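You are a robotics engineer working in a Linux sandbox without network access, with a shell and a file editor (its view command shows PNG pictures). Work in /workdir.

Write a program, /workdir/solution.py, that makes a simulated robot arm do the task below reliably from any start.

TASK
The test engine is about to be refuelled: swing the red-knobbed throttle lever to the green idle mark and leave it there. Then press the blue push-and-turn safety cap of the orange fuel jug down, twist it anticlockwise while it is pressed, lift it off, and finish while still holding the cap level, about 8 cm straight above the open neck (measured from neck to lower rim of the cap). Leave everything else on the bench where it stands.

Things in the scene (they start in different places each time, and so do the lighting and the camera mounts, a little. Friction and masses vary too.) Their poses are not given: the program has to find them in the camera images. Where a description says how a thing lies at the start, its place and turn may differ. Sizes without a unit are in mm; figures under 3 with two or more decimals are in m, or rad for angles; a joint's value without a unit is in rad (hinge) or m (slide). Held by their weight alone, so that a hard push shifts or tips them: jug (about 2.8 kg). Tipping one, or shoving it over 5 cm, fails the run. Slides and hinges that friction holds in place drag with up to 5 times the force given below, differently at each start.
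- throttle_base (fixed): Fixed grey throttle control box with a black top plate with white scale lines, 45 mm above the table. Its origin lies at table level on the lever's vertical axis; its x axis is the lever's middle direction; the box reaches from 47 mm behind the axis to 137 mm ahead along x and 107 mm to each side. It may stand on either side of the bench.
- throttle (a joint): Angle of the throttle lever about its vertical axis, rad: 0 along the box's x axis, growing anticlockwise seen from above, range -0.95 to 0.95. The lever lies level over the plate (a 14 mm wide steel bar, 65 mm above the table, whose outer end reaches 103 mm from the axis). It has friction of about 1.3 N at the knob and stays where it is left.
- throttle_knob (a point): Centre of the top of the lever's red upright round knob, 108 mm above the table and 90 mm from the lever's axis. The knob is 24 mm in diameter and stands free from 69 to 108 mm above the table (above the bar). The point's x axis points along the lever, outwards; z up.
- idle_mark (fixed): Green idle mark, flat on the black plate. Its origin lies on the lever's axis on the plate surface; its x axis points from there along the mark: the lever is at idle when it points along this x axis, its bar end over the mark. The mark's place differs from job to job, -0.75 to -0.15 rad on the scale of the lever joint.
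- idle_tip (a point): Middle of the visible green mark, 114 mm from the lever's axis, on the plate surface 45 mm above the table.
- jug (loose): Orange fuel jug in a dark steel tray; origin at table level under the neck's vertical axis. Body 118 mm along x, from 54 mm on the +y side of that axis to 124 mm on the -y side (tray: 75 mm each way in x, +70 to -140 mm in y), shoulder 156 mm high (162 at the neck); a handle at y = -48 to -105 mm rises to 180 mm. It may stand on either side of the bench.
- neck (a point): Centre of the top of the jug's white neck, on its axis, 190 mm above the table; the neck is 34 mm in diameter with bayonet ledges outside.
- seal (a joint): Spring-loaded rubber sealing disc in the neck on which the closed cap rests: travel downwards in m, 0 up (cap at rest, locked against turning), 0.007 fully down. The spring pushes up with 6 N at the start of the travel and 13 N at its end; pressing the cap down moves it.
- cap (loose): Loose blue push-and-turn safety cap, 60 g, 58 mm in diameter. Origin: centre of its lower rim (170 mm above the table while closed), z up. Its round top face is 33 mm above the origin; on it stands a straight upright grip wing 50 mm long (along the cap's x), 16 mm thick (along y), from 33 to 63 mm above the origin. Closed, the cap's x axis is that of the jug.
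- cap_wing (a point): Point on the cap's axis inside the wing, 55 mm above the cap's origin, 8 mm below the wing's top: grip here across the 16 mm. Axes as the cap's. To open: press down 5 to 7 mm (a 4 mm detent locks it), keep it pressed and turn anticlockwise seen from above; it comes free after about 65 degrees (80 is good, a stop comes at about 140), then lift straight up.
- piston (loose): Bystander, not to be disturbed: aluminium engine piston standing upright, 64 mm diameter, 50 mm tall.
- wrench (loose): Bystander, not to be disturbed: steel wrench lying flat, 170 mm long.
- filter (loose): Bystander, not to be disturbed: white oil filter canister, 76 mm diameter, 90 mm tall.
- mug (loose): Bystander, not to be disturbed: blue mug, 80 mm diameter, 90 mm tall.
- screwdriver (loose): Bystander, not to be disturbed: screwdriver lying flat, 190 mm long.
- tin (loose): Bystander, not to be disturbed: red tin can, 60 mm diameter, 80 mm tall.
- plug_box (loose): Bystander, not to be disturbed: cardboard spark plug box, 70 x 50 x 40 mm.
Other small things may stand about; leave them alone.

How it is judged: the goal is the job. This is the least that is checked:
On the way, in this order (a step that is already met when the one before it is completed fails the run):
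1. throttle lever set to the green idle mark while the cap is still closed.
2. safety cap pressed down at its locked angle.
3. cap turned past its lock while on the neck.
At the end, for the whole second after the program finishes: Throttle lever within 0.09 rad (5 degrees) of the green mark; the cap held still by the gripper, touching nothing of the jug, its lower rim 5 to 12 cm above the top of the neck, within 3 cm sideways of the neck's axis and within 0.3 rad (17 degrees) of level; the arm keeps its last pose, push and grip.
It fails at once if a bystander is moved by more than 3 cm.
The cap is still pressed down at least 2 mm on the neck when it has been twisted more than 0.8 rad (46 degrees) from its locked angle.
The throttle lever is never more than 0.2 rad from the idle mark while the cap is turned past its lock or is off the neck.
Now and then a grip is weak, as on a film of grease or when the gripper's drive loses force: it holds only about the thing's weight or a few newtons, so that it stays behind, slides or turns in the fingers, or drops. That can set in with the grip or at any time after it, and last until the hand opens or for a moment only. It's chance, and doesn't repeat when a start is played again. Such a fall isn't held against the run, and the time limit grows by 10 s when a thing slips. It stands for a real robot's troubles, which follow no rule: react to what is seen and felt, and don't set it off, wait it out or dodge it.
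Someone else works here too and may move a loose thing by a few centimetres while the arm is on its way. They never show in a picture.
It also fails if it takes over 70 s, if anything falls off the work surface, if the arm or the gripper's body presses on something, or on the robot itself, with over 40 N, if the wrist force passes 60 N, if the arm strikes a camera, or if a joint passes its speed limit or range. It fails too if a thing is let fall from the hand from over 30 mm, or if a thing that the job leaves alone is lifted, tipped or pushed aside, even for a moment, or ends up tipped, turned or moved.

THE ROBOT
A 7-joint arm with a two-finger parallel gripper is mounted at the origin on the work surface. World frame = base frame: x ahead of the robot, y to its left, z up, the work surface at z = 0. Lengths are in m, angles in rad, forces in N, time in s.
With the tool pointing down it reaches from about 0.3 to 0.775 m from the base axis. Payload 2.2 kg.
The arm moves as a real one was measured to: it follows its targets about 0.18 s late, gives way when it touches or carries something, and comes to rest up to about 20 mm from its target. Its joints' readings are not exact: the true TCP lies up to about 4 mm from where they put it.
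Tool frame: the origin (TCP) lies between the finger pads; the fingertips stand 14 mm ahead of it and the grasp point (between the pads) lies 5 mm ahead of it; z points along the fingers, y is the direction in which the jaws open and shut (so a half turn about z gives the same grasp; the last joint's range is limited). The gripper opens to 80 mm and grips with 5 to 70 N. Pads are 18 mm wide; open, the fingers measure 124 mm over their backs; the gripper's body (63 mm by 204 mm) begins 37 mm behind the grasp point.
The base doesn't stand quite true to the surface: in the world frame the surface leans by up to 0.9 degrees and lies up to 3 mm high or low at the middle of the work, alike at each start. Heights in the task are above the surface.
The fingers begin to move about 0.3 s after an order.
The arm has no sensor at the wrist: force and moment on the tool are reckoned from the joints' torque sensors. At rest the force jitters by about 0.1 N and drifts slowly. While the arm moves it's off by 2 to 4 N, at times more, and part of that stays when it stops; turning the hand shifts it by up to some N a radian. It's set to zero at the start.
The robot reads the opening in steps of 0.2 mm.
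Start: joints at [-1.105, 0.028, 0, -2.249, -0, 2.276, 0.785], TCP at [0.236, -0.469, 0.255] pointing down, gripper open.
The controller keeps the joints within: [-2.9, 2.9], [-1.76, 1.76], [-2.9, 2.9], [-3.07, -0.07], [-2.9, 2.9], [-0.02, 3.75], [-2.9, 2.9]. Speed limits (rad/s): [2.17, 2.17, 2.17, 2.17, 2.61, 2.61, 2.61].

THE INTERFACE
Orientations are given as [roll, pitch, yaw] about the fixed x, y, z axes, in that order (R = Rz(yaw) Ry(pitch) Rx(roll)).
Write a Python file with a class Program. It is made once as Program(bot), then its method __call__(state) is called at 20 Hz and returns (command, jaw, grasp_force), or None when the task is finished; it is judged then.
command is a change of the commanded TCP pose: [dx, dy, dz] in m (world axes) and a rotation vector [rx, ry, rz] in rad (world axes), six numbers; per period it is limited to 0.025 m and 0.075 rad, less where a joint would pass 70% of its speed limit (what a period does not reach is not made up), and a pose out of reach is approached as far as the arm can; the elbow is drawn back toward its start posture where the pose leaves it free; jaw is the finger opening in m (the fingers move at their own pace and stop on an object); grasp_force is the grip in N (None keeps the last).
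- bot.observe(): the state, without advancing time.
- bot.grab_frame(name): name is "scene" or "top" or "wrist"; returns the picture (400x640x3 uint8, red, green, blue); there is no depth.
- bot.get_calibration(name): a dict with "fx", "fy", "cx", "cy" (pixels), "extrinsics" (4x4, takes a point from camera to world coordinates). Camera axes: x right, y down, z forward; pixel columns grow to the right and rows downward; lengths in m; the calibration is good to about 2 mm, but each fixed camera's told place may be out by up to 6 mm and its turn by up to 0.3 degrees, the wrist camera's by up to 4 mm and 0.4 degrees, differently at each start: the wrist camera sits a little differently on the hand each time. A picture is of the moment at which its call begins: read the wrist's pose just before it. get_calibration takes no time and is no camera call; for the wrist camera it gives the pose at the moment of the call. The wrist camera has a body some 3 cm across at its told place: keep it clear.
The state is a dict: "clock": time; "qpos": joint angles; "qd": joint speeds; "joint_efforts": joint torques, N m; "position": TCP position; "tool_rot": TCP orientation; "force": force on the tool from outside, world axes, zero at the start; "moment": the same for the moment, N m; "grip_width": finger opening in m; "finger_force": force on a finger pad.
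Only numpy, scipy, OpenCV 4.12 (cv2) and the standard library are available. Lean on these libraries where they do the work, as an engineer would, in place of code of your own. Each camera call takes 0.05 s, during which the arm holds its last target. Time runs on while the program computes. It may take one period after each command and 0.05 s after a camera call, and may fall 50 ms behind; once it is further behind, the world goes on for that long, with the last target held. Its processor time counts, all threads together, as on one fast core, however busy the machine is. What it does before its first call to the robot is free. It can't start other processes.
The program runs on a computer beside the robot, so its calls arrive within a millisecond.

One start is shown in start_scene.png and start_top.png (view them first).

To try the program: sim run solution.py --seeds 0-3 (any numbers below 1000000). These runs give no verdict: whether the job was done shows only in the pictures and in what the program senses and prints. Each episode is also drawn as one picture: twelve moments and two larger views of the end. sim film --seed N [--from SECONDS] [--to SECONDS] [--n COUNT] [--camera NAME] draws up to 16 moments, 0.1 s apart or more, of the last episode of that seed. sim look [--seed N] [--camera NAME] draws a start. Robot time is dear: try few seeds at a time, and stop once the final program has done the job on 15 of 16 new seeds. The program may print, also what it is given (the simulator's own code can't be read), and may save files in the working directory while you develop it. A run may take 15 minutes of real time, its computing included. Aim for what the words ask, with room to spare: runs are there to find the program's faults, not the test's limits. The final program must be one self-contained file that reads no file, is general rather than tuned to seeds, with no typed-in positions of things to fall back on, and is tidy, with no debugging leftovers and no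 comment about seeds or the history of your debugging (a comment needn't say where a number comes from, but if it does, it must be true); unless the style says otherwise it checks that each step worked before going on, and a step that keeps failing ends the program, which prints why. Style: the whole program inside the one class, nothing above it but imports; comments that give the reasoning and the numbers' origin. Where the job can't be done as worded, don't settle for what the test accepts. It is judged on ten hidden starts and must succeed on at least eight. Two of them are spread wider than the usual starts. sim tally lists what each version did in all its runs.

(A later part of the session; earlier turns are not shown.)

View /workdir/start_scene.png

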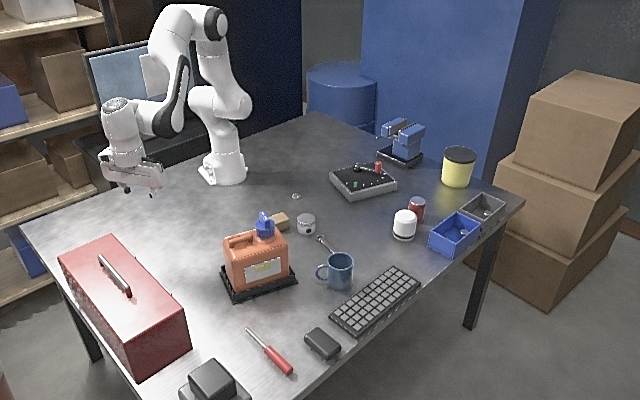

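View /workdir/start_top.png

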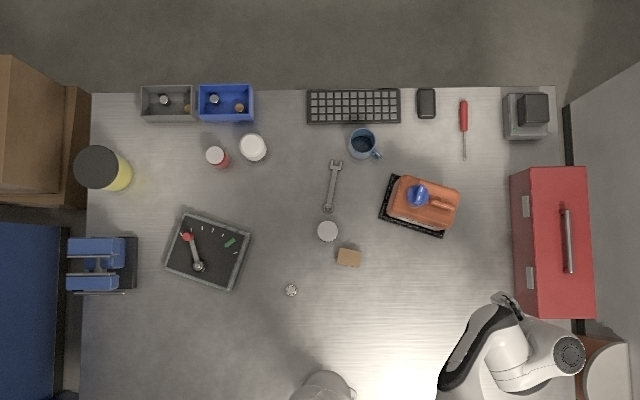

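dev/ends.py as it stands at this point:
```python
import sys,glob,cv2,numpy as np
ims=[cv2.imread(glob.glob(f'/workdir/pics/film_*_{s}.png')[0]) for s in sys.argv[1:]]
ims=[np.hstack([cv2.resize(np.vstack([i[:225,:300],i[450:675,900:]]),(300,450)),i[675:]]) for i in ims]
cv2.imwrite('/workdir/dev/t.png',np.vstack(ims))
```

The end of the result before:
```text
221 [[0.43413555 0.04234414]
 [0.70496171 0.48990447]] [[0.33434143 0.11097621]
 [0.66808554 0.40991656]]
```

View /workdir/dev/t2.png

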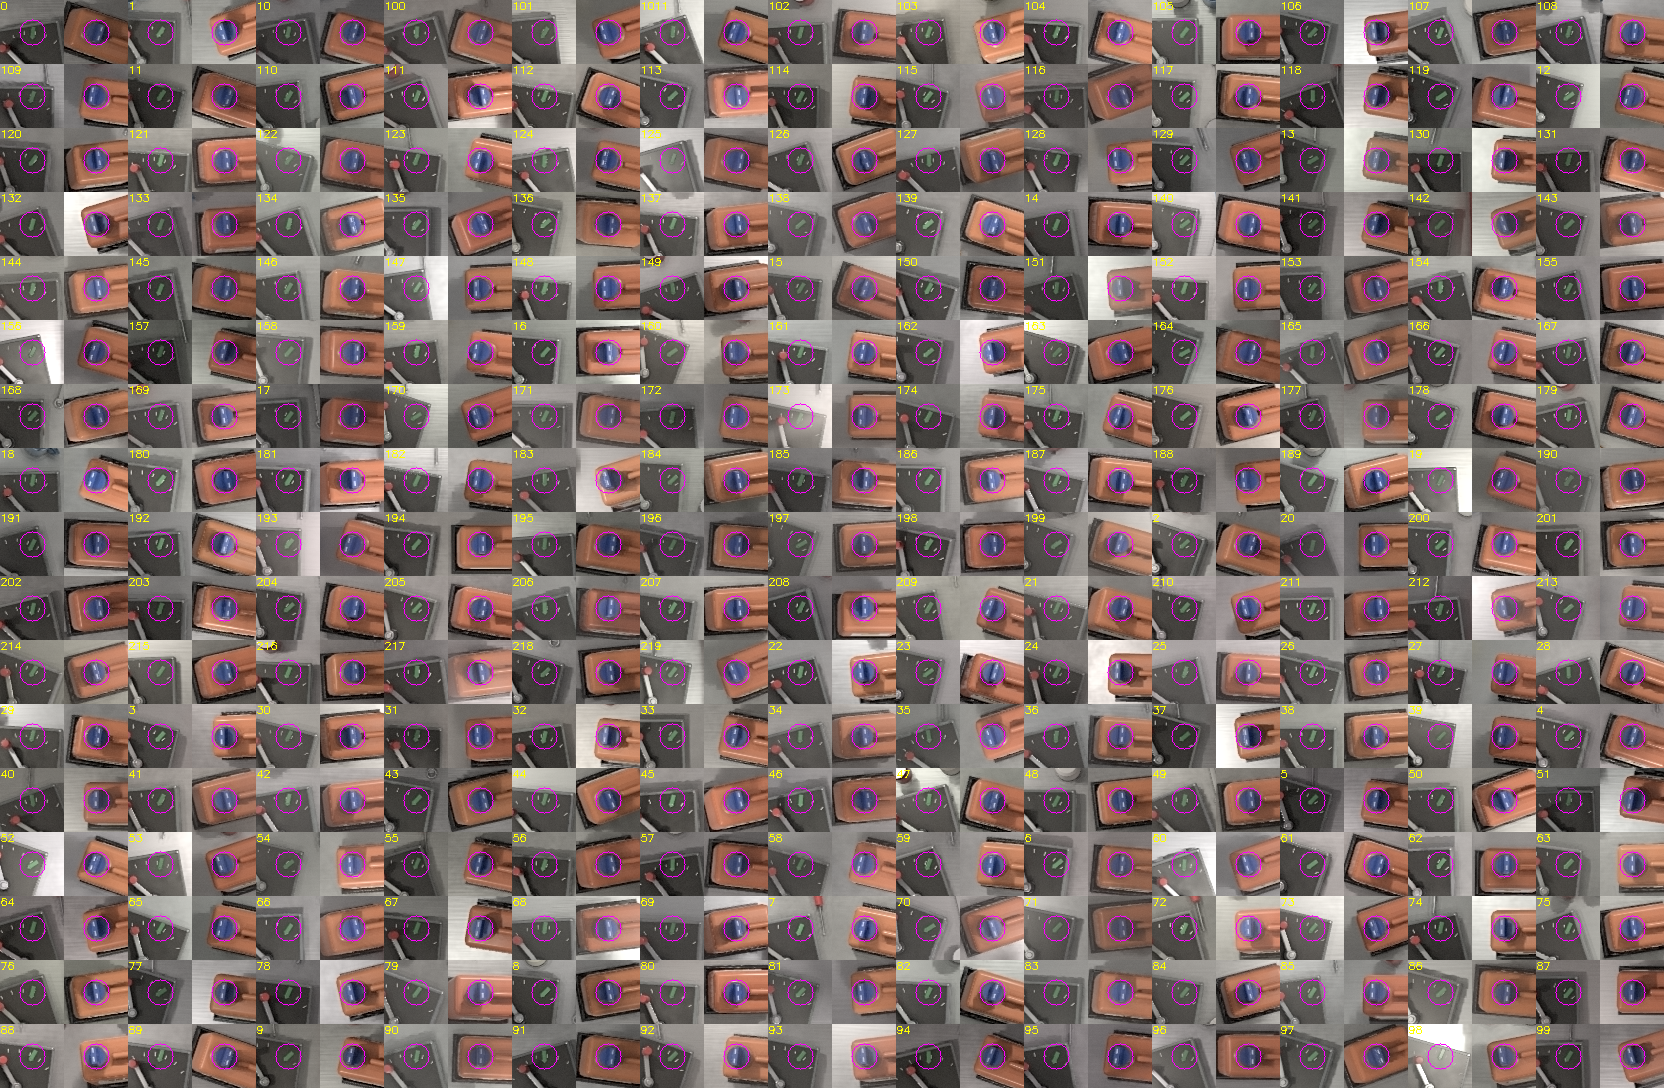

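```bash
cd /workdir && sim run solution.py --seeds 1011; sim run solution.py --seeds 173; python3 dev/ends.py 1011 173
```

View /workdir/dev/t.png

```text
seed 1011: ran (34.25 s)
  peaks (forces smoothed over 0.04 s; joint_speed as a share of its limit): {'wrist_N': 19.75, 'joint_speed': 0.51}
  printed:
     13.7 s  lever +0.017 rad from the idle mark
     27.3 s  cap pressed 7.5 mm with 17 N
     32.9 s  holding the cap above the open neck
seed 1011 drawn, picture: /workdir/pics/film_34_1011.png
1 run
seed 173: ran (34.05 s)
  peaks (forces smoothed over 0.04 s; joint_speed as a share of its limit): {'wrist_N': 22.92, 'joint_speed': 0.51}
  printed:
     15.2 s  lever +0.003 rad from the idle mark
     27.3 s  cap pressed 7.5 mm with 17 N
     32.7 s  holding the cap above the open neck
seed 173 drawn, picture: /workdir/pics/film_35_173.png
1 run
```

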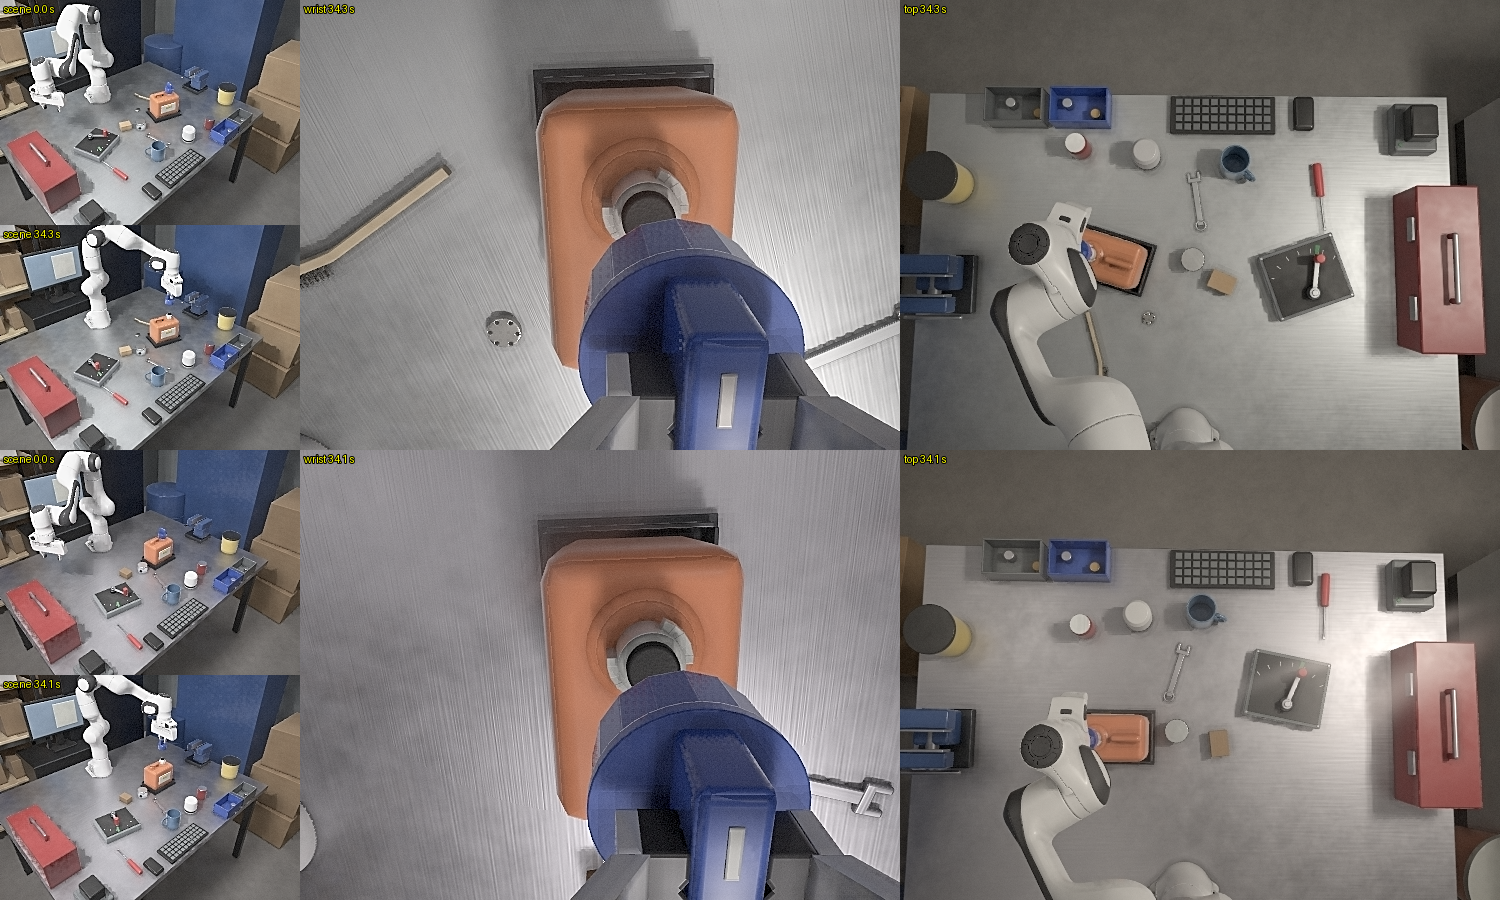

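```bash
cd /workdir && md5sum solution.py && sim run solution.py --seeds 2000-2003; python3 dev/ends.py 2000 2001 2002 2003
```

View /workdir/dev/t.png

```text
a8ca3bc723f85a393293a3f49ded8b87  solution.py
seed 2000: ran (33.8 s)
  peaks (forces smoothed over 0.04 s; joint_speed as a share of its limit): {'wrist_N': 21.46, 'joint_speed': 0.51}
  printed:
     15.1 s  lever -0.010 rad from the idle mark
     27.1 s  cap pressed 7.5 mm with 17 N
     32.5 s  holding the cap above the open neck
seed 2001: ran (35.1 s)
  peaks (forces smoothed over 0.04 s; joint_speed as a share of its limit): {'wrist_N': 19.36, 'joint_speed': 0.51}
  printed:
     14.6 s  lever -0.003 rad from the idle mark
     28.1 s  cap pressed 7.7 mm with 17 N
     33.8 s  holding the cap above the open neck
seed 2002: ran (34.95 s)
  peaks (forces smoothed over 0.04 s; joint_speed as a share of its limit): {'wrist_N': 22.21, 'joint_speed': 0.51}
  printed:
     16.1 s  lever -0.000 rad from the idle mark
     28.2 s  cap pressed 7.5 mm with 17 N
     33.6 s  holding the cap above the open neck
seed 2003: ran (49.8 s)
  peaks (forces smoothed over 0.04 s; joint_speed as a share of its limit): {'wrist_N': 21.68, 'joint_speed': 0.56}
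  printed:
     15.2 s  lever -0.004 rad from the idle mark
     26.2 s  the grip has gone weak
     33.8 s  the grip has gone weak
     43.0 s  cap pressed 7.5 mm with 17 N
     48.5 s  holding the cap above the open neck
seed 2000 drawn, picture: /workdir/pics/film_39_2000.png
seed 2001 drawn, picture: /workdir/pics/film_39_2001.png
seed 2002 drawn, picture: /workdir/pics/film_39_2002.png
seed 2003 drawn, picture: /workdir/pics/film_39_2003.png
4 run
```

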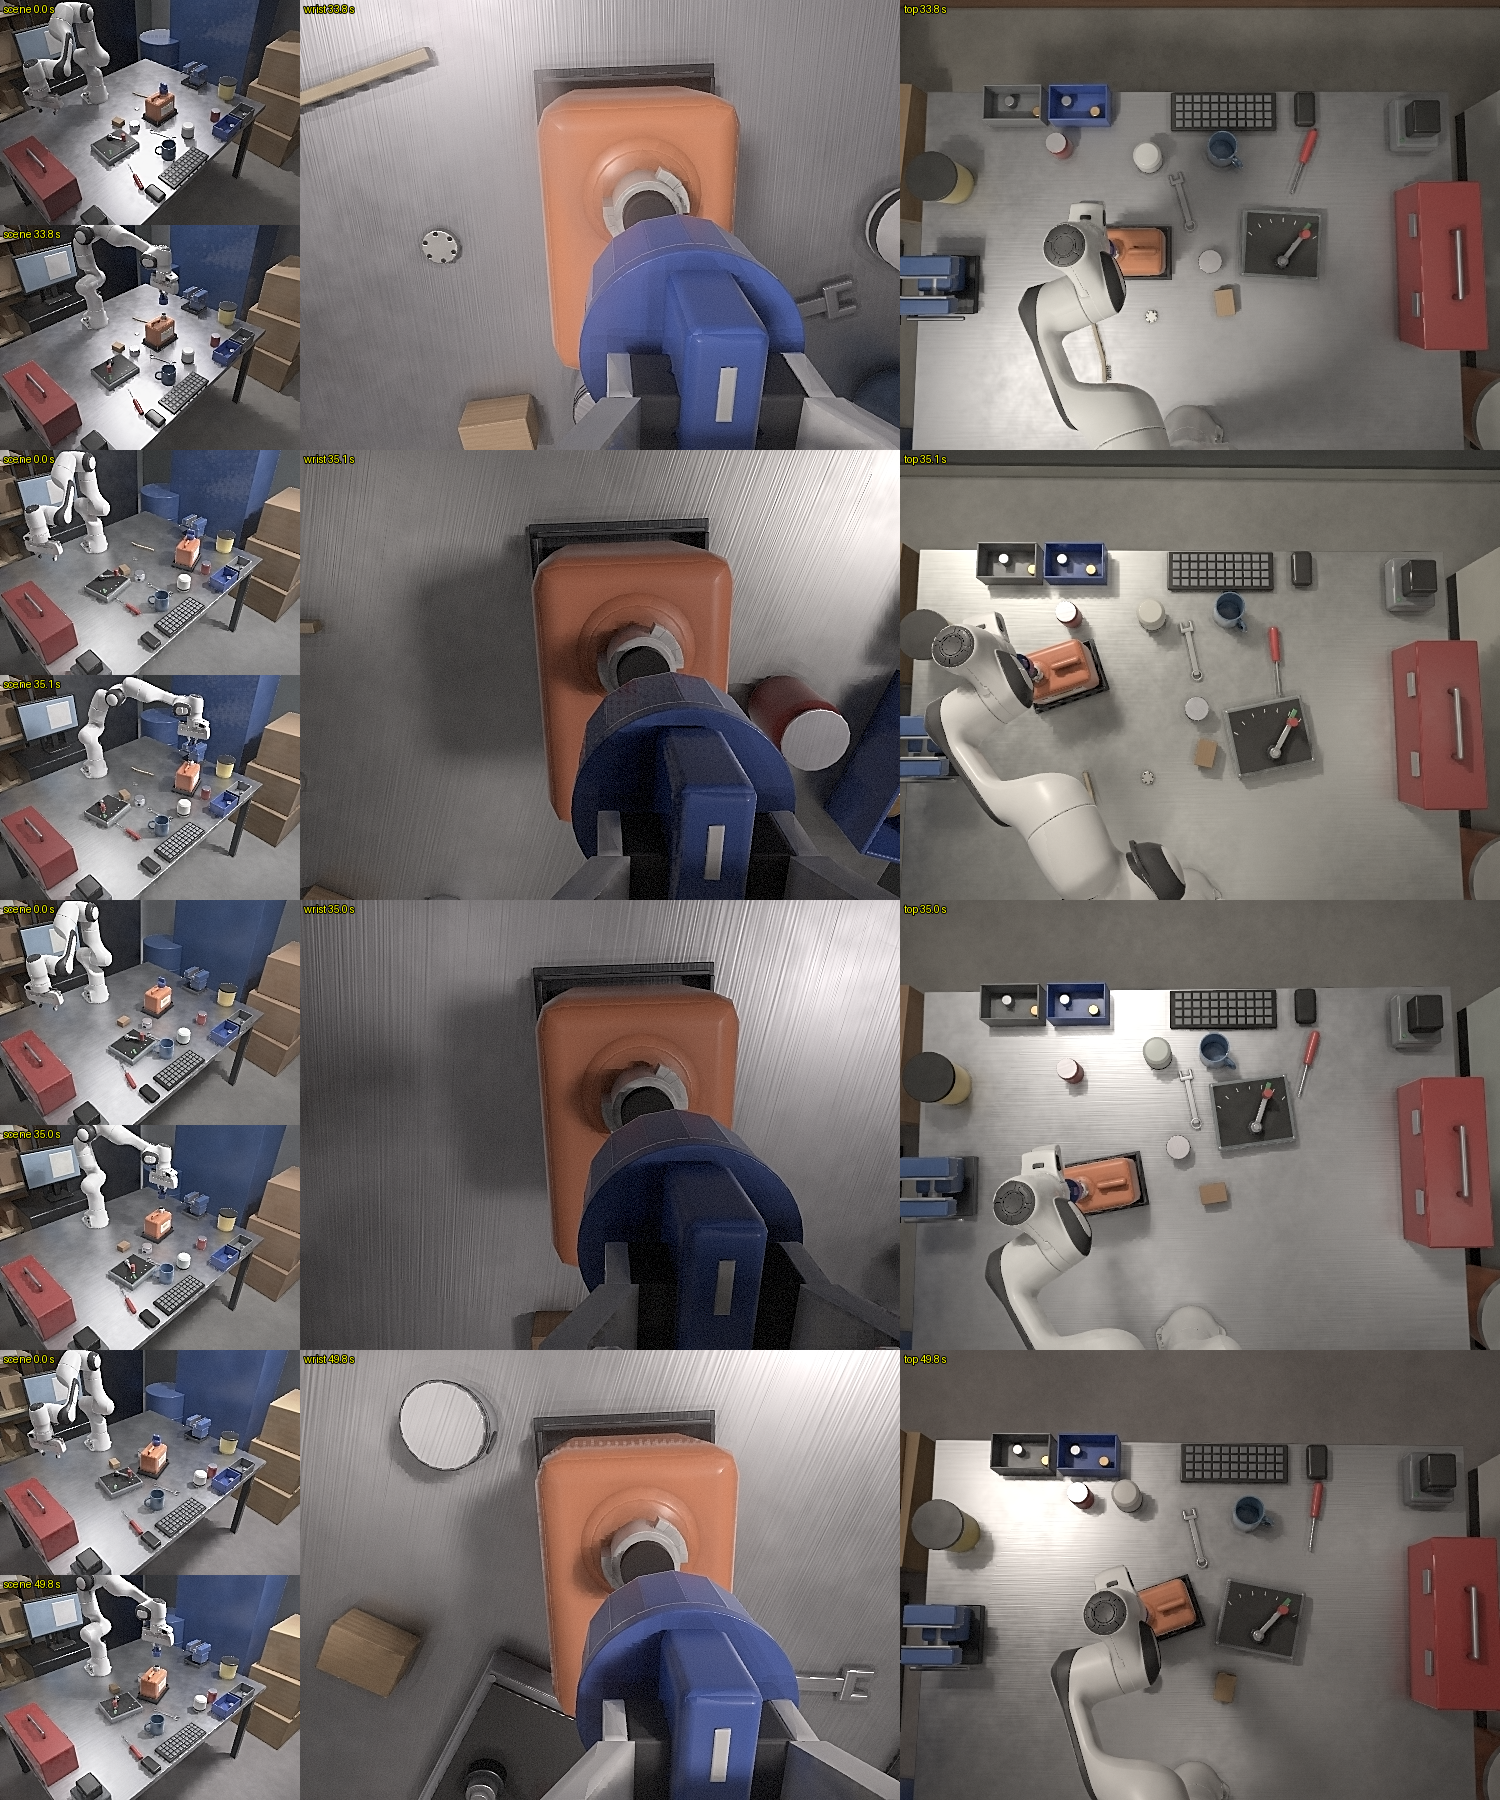

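```bash
cd /workdir && sim film --seed 2003 --from 24 --to 36 --n 16 --camera wrist; sim run solution.py --seeds 2004-2007; python3 dev/ends.py 2004 2005 2006 2007
```

View /workdir/dev/t.png

```text
picture: /workdir/pics/part_2_2003.png
seed 2004: ran (41.65 s)
  peaks (forces smoothed over 0.04 s; joint_speed as a share of its limit): {'wrist_N': 18.88, 'joint_speed': 0.54}
  printed:
     14.7 s  lever -0.012 rad from the idle mark
     25.9 s  the grip has gone weak
     34.8 s  cap pressed 7.6 mm with 17 N
     40.3 s  holding the cap above the open neck
seed 2005: ran (37.55 s)
  peaks (forces smoothed over 0.04 s; joint_speed as a share of its limit): {'wrist_N': 20.71, 'joint_speed': 0.51}
  printed:
     18.1 s  lever -0.001 rad from the idle mark
     30.6 s  cap pressed 7.4 mm with 17 N
     36.2 s  holding the cap above the open neck
seed 2006: ran (37.35 s)
  peaks (forces smoothed over 0.04 s; joint_speed as a share of its limit): {'wrist_N': 21.46, 'joint_speed': 0.51}
  printed:
     18.1 s  lever -0.001 rad from the idle mark
     30.6 s  cap pressed 7.5 mm with 17 N
     36.0 s  holding the cap above the open neck
seed 2007: ran (34.4 s)
  peaks (forces smoothed over 0.04 s; joint_speed as a share of its limit): {'wrist_N': 19.14, 'joint_speed': 0.5}
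  printed:
     14.2 s  lever -0.016 rad from the idle mark
     27.4 s  cap pressed 7.8 mm with 17 N
     33.0 s  holding the cap above the open neck
seed 2004 drawn, picture: /workdir/pics/film_43_2004.png
seed 2005 drawn, picture: /workdir/pics/film_43_2005.png
seed 2006 drawn, picture: /workdir/pics/film_43_2006.png
seed 2007 drawn, picture: /workdir/pics/film_43_2007.png
4 run
```

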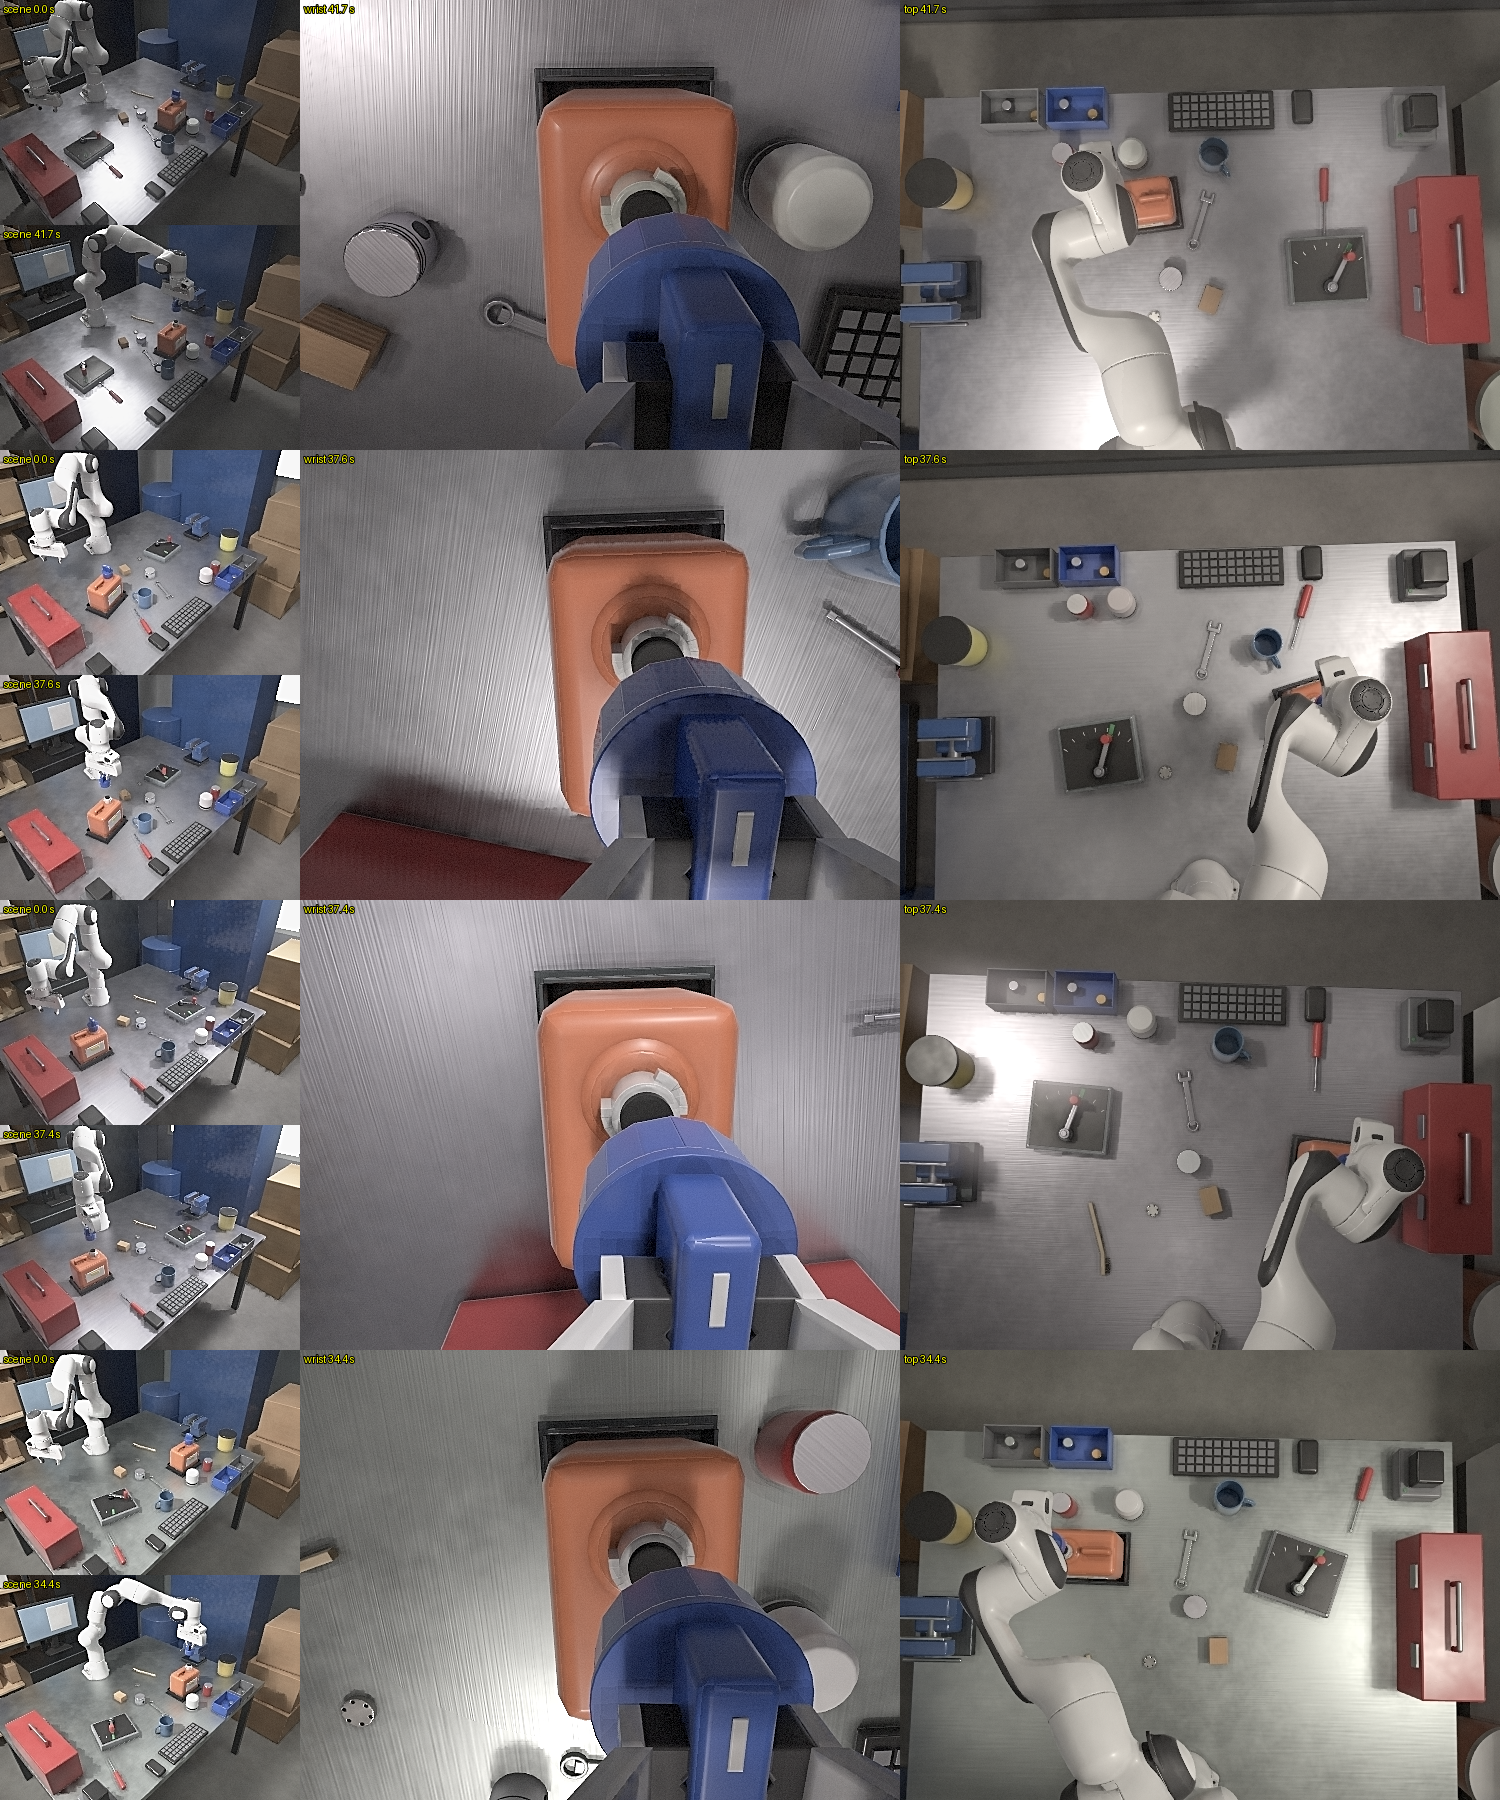

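View /workdir/pics/part_2_2003.png

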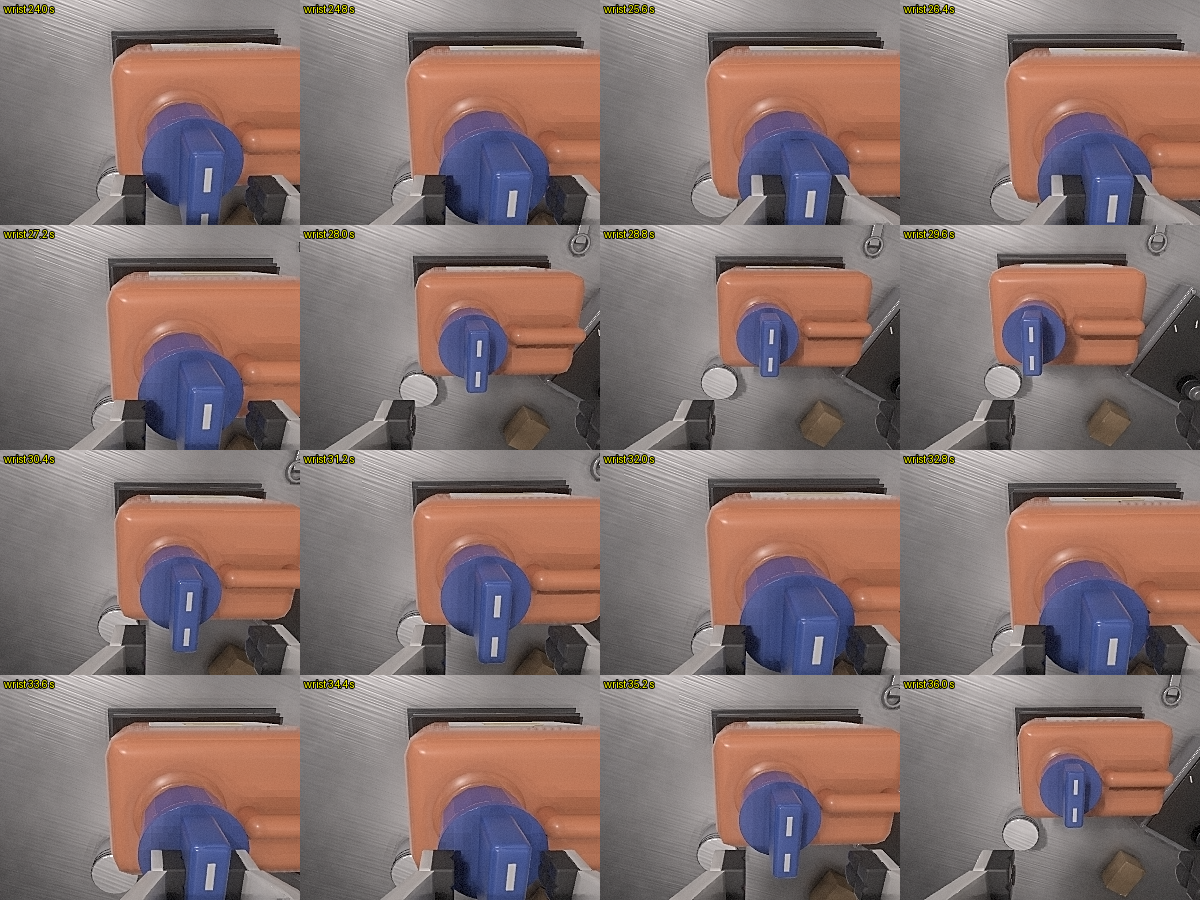

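```bash
cd /workdir && sim run solution.py --seeds 2008-2011; python3 dev/ends.py 2008 2009 2010 2011
```

View /workdir/dev/t.png

```text
seed 2008: ran (35.7 s)
  peaks (forces smoothed over 0.04 s; joint_speed as a share of its limit): {'wrist_N': 20.94, 'joint_speed': 0.5}
  printed:
     15.7 s  lever -0.013 rad from the idle mark
     28.8 s  cap pressed 7.8 mm with 17 N
     34.4 s  holding the cap above the open neck
seed 2009: ran (37.1 s)
  peaks (forces smoothed over 0.04 s; joint_speed as a share of its limit): {'wrist_N': 20.86, 'joint_speed': 0.51}
  printed:
     18.1 s  lever +0.004 rad from the idle mark
     30.4 s  cap pressed 7.5 mm with 17 N
     35.8 s  holding the cap above the open neck
seed 2010: ran (37.75 s)
  peaks (forces smoothed over 0.04 s; joint_speed as a share of its limit): {'wrist_N': 22.94, 'joint_speed': 0.5}
  printed:
     19.0 s  lever -0.021 rad from the idle mark
     31.1 s  cap pressed 7.3 mm with 17 N
     36.4 s  holding the cap above the open neck
seed 2011: ran (33.15 s)
  peaks (forces smoothed over 0.04 s; joint_speed as a share of its limit): {'wrist_N': 23.75, 'joint_speed': 0.52}
  printed:
     14.7 s  lever +0.011 rad from the idle mark
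     26.4 s  cap pressed 7.4 mm with 17 N
     31.8 s  holding the cap above the open neck
seed 2008 drawn, picture: /workdir/pics/film_47_2008.png
seed 2009 drawn, picture: /workdir/pics/film_47_2009.png
seed 2010 drawn, picture: /workdir/pics/film_47_2010.png
seed 2011 drawn, picture: /workdir/pics/film_47_2011.png
4 run
```

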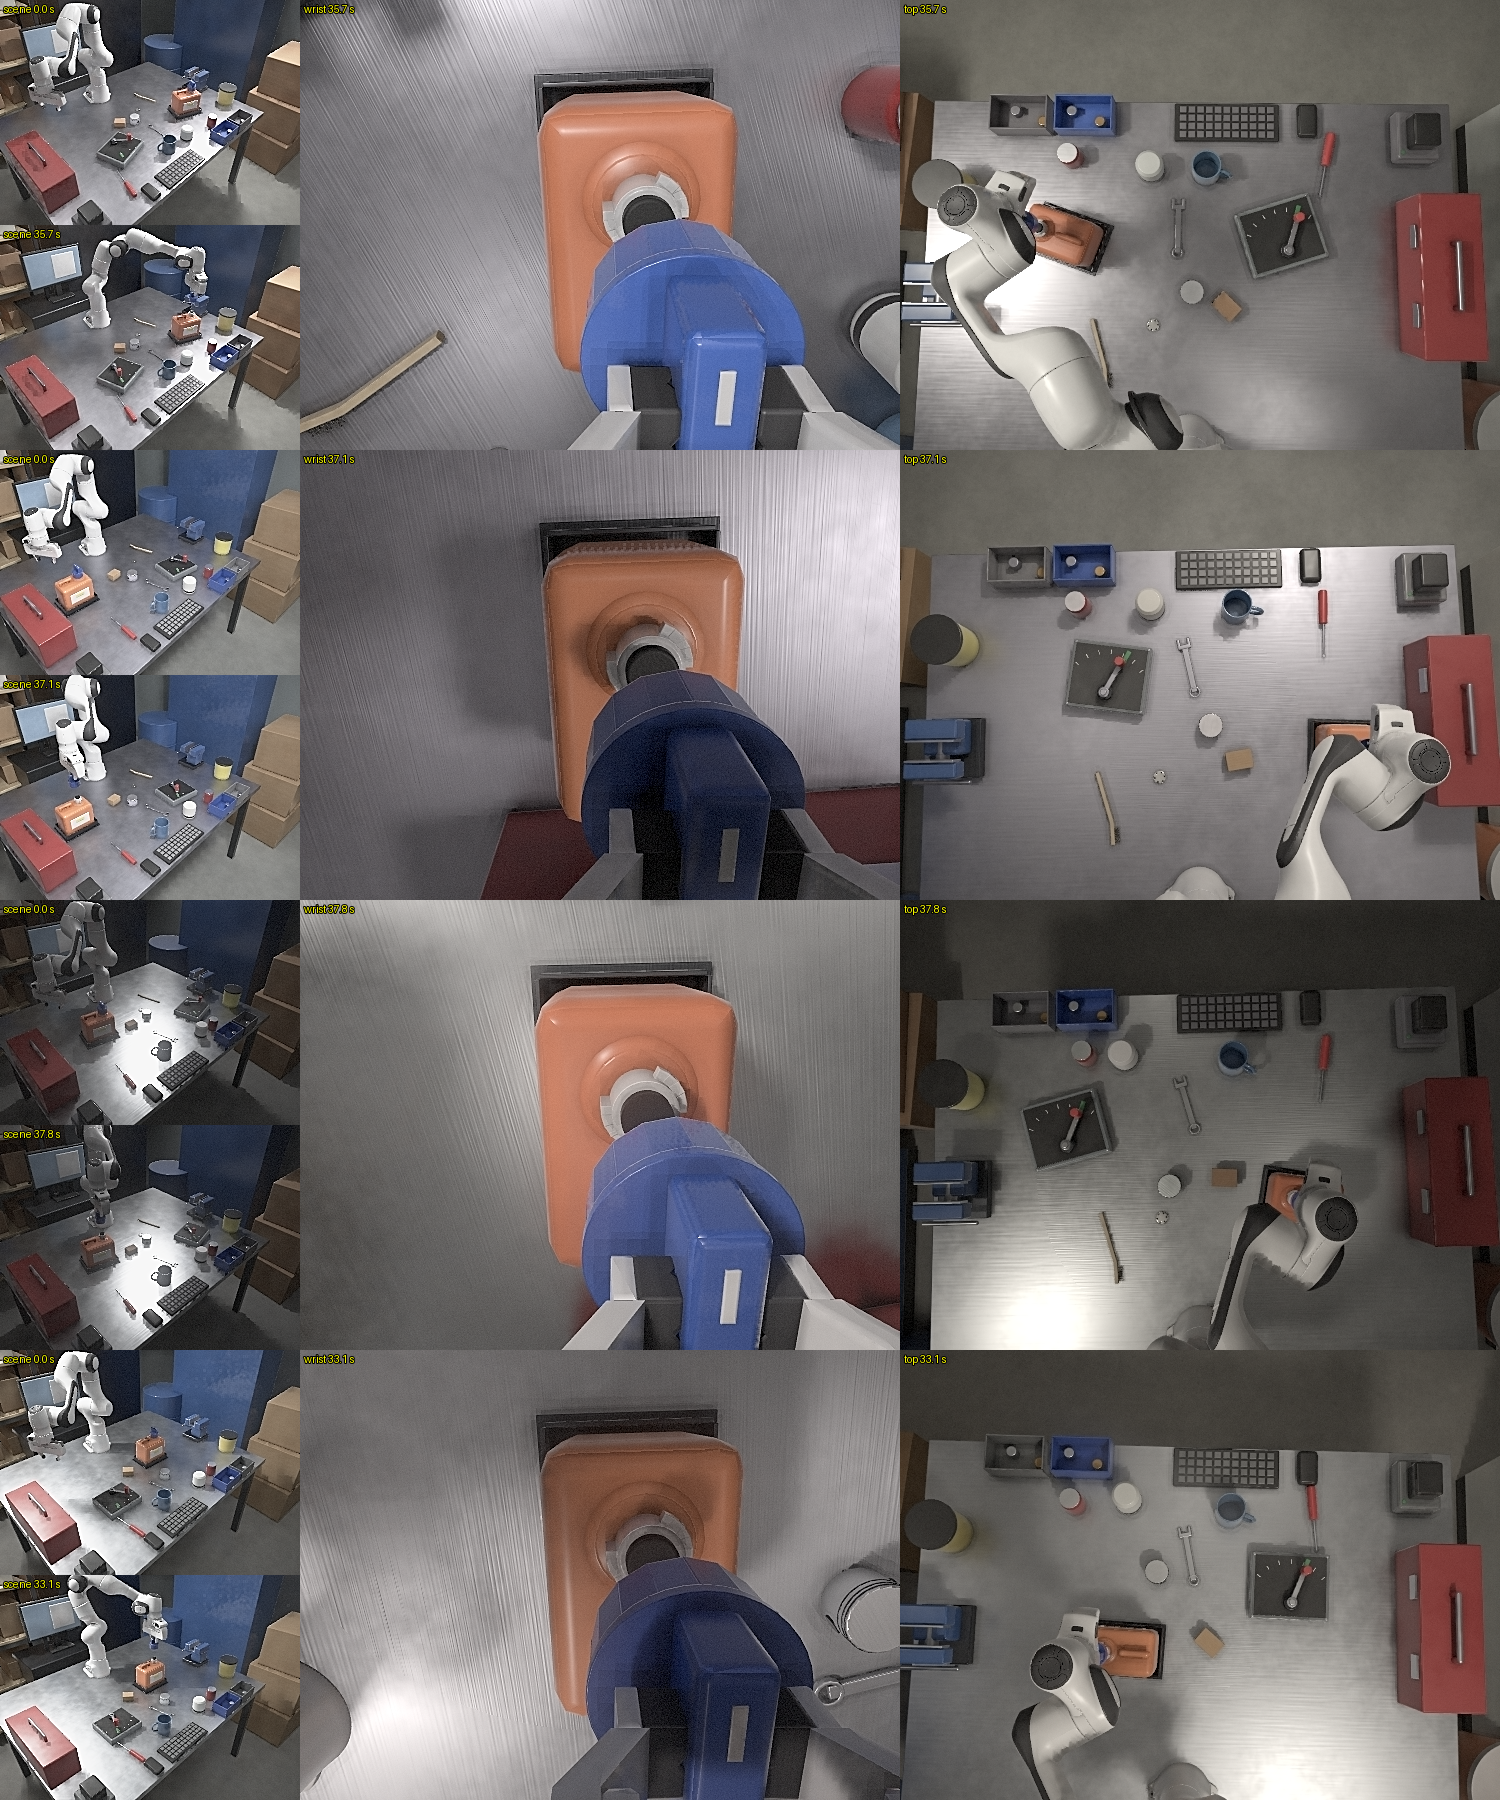

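```bash
cd /workdir && sim run solution.py --seeds 2012-2015; python3 dev/ends.py 2012 2013 2014 2015; sim tally; md5sum solution.py
```

View /workdir/dev/t.png

```text
seed 2012: ran (35.65 s)
  peaks (forces smoothed over 0.04 s; joint_speed as a share of its limit): {'wrist_N': 22.39, 'joint_speed': 0.49}
  printed:
     17.4 s  lever -0.013 rad from the idle mark
     28.9 s  cap pressed 7.3 mm with 17 N
     34.3 s  holding the cap above the open neck
seed 2013: ran (34.05 s)
  peaks (forces smoothed over 0.04 s; joint_speed as a share of its limit): {'wrist_N': 21.13, 'joint_speed': 0.52}
  printed:
     14.9 s  lever +0.014 rad from the idle mark
     27.4 s  cap pressed 7.4 mm with 17 N
     32.7 s  holding the cap above the open neck
seed 2014: ran (39.25 s)
  peaks (forces smoothed over 0.04 s; joint_speed as a share of its limit): {'wrist_N': 19.17, 'joint_speed': 0.49}
  printed:
     18.9 s  lever +0.004 rad from the idle mark
     32.4 s  cap pressed 7.7 mm with 17 N
     37.9 s  holding the cap above the open neck
seed 2015: ran (33.85 s)
  peaks (forces smoothed over 0.04 s; joint_speed as a share of its limit): {'wrist_N': 18.2, 'joint_speed': 0.5}
  printed:
     14.7 s  lever -0.004 rad from the idle mark
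     26.9 s  cap pressed 7.5 mm with 17 N
     32.5 s  holding the cap above the open neck
seed 2012 drawn, picture: /workdir/pics/film_51_2012.png
seed 2013 drawn, picture: /workdir/pics/film_51_2013.png
seed 2014 drawn, picture: /workdir/pics/film_51_2014.png
seed 2015 drawn, picture: /workdir/pics/film_51_2015.png
4 run
versions 1-2: 2 runs
version 3, dev/logged.py: 1 runs, on seeds 0; peak wrist force 25 N, highest fall 0 mm, largest shift of a thing to be left alone 0 mm
version 4, dev/logged.py: 1 runs, on seeds 0; peak wrist force 24 N, highest fall 0 mm, largest shift of a thing to be left alone 0 mm
version 5, dev/logged.py: 3 runs, on seeds 1-3; peak wrist force 22 N, highest fall 0 mm, largest shift of a thing to be left alone 0 mm
version 6, dev/logged.py: 2 runs, on seeds 2-3; peak wrist force 22 N, highest fall 58 mm, largest shift of a thing to be left alone 0 mm
version 7, dev/logged.py: 2 runs, on seeds 3-4; peak wrist force 22 N, highest fall 61 mm, largest shift of a thing to be left alone 0 mm
version 8, dev/logged.py: 3 runs, on seeds 13,33,47; peak wrist force 24 N, highest fall 0 mm, largest shift of a thing to be left alone 0 mm
version 9, dev/logged.py: 3 runs, on seeds 3-4,19; peak wrist force 23 N, highest fall 177 mm, largest shift of a thing to be left alone 2 mm
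version 10, dev/logged.py: 2 runs, on seeds 21,37; peak wrist force 21 N, highest fall 56 mm, largest shift of a thing to be left alone 0 mm
version 11, dev/logged.py: 1 runs, on seeds 37; peak wrist force 19 N, highest fall 43 mm, largest shift of a thing to be left alone 0 mm
version 12, dev/logged.py: 1 runs, on seeds 8; peak wrist force 22 N, highest fall 169 mm, largest shift of a thing to be left alone 2 mm
version 13, solution.py: 12 runs, on seeds 1000-1011; peak wrist force 25 N, highest fall 0 mm, largest shift of a thing to be left alone 0 mm
version 14, solution.py as it stands: 18 runs, on seeds 173,1011,2000-2015; peak wrist force 24 N, highest fall 0 mm, largest shift of a thing to be left alone 0 mm
a8ca3bc723f85a393293a3f49ded8b87  solution.py
```

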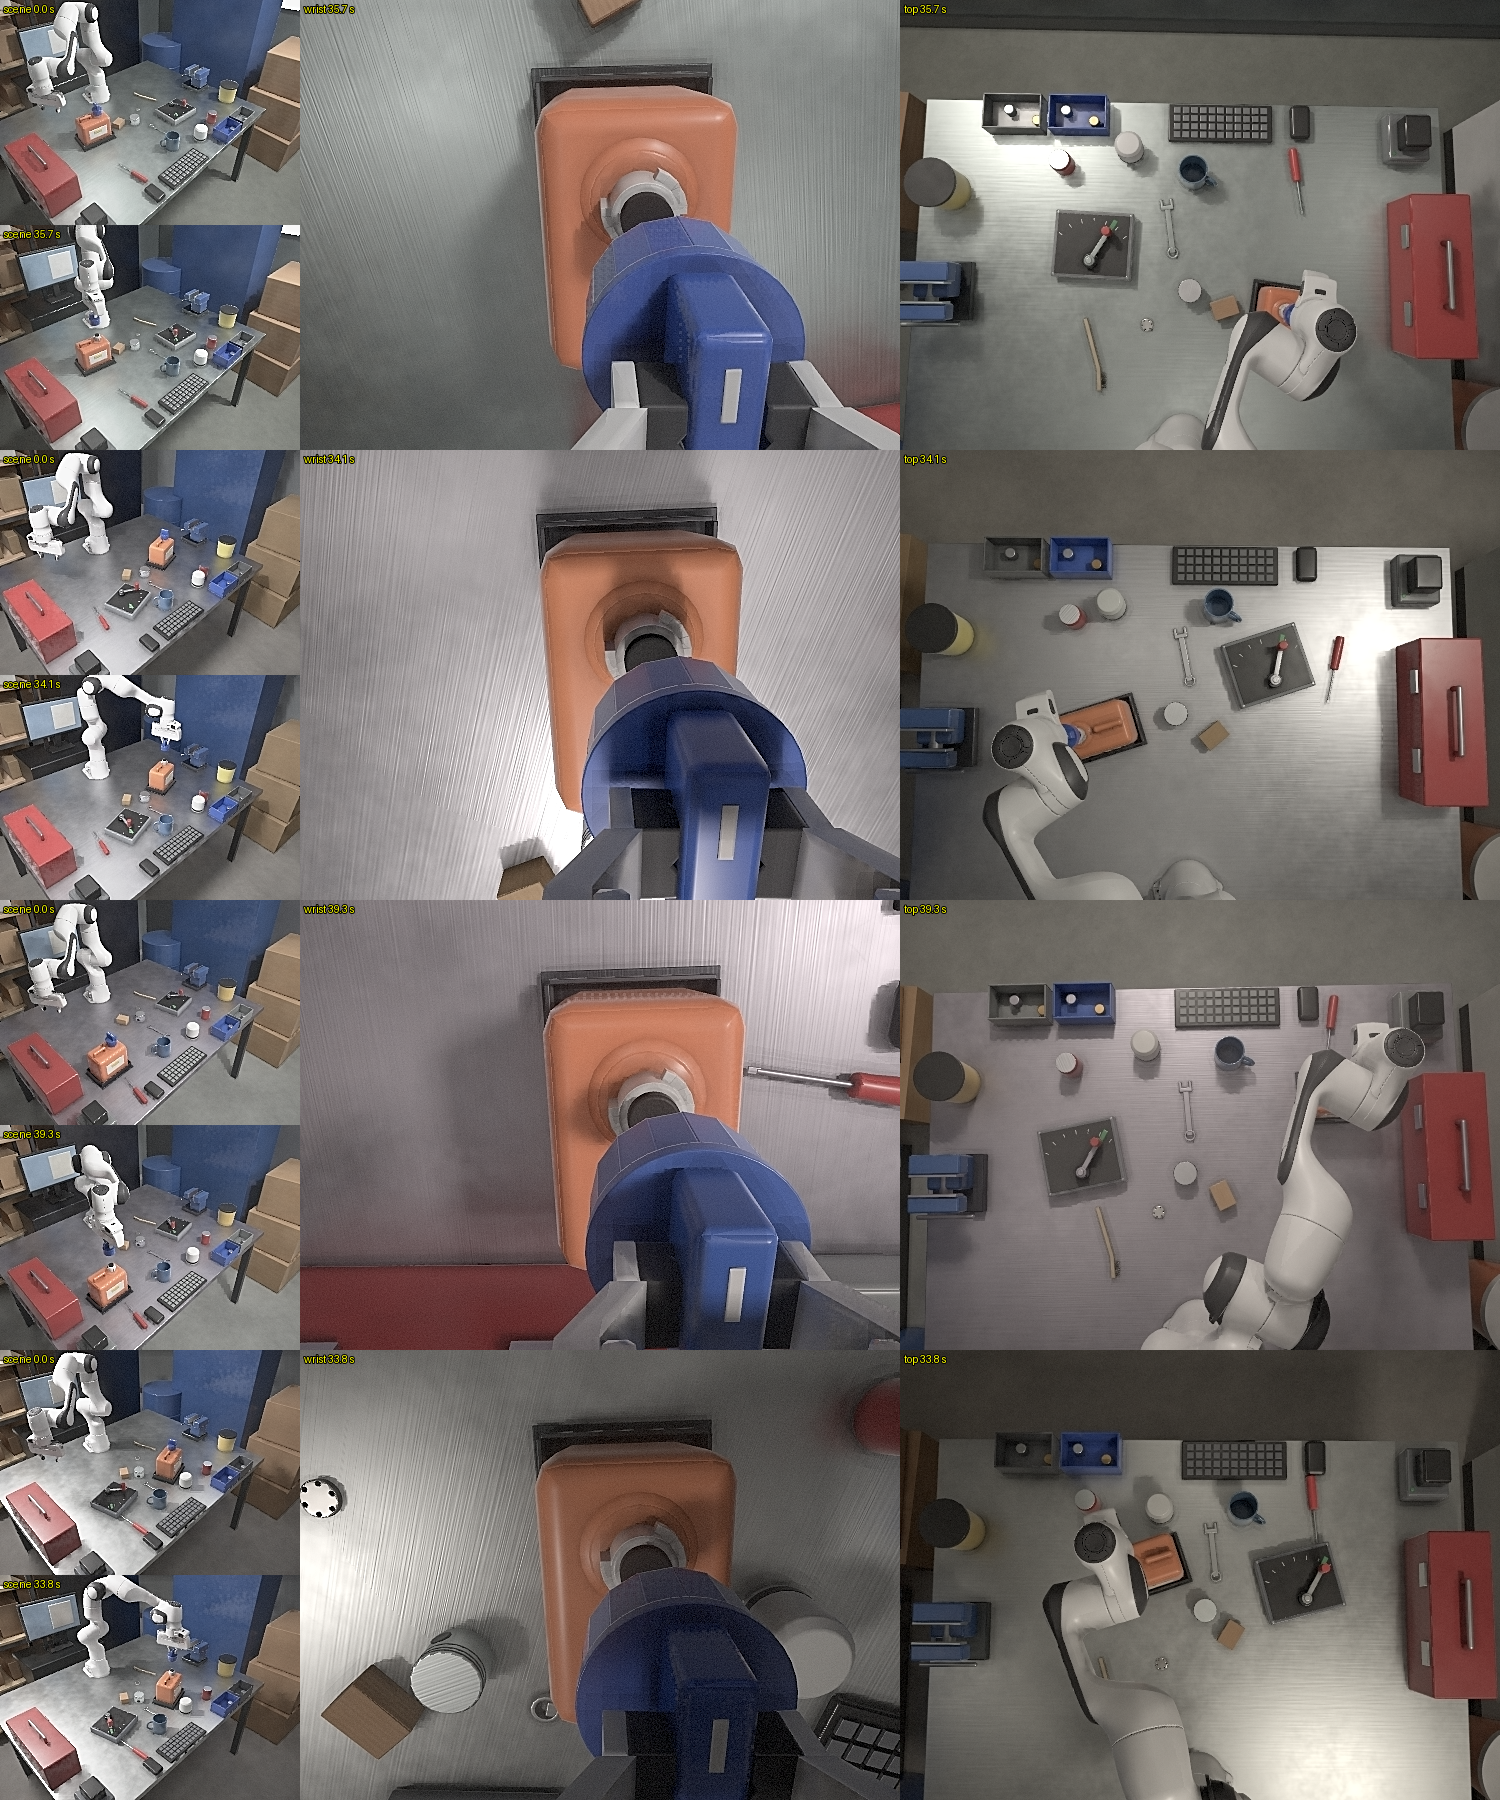

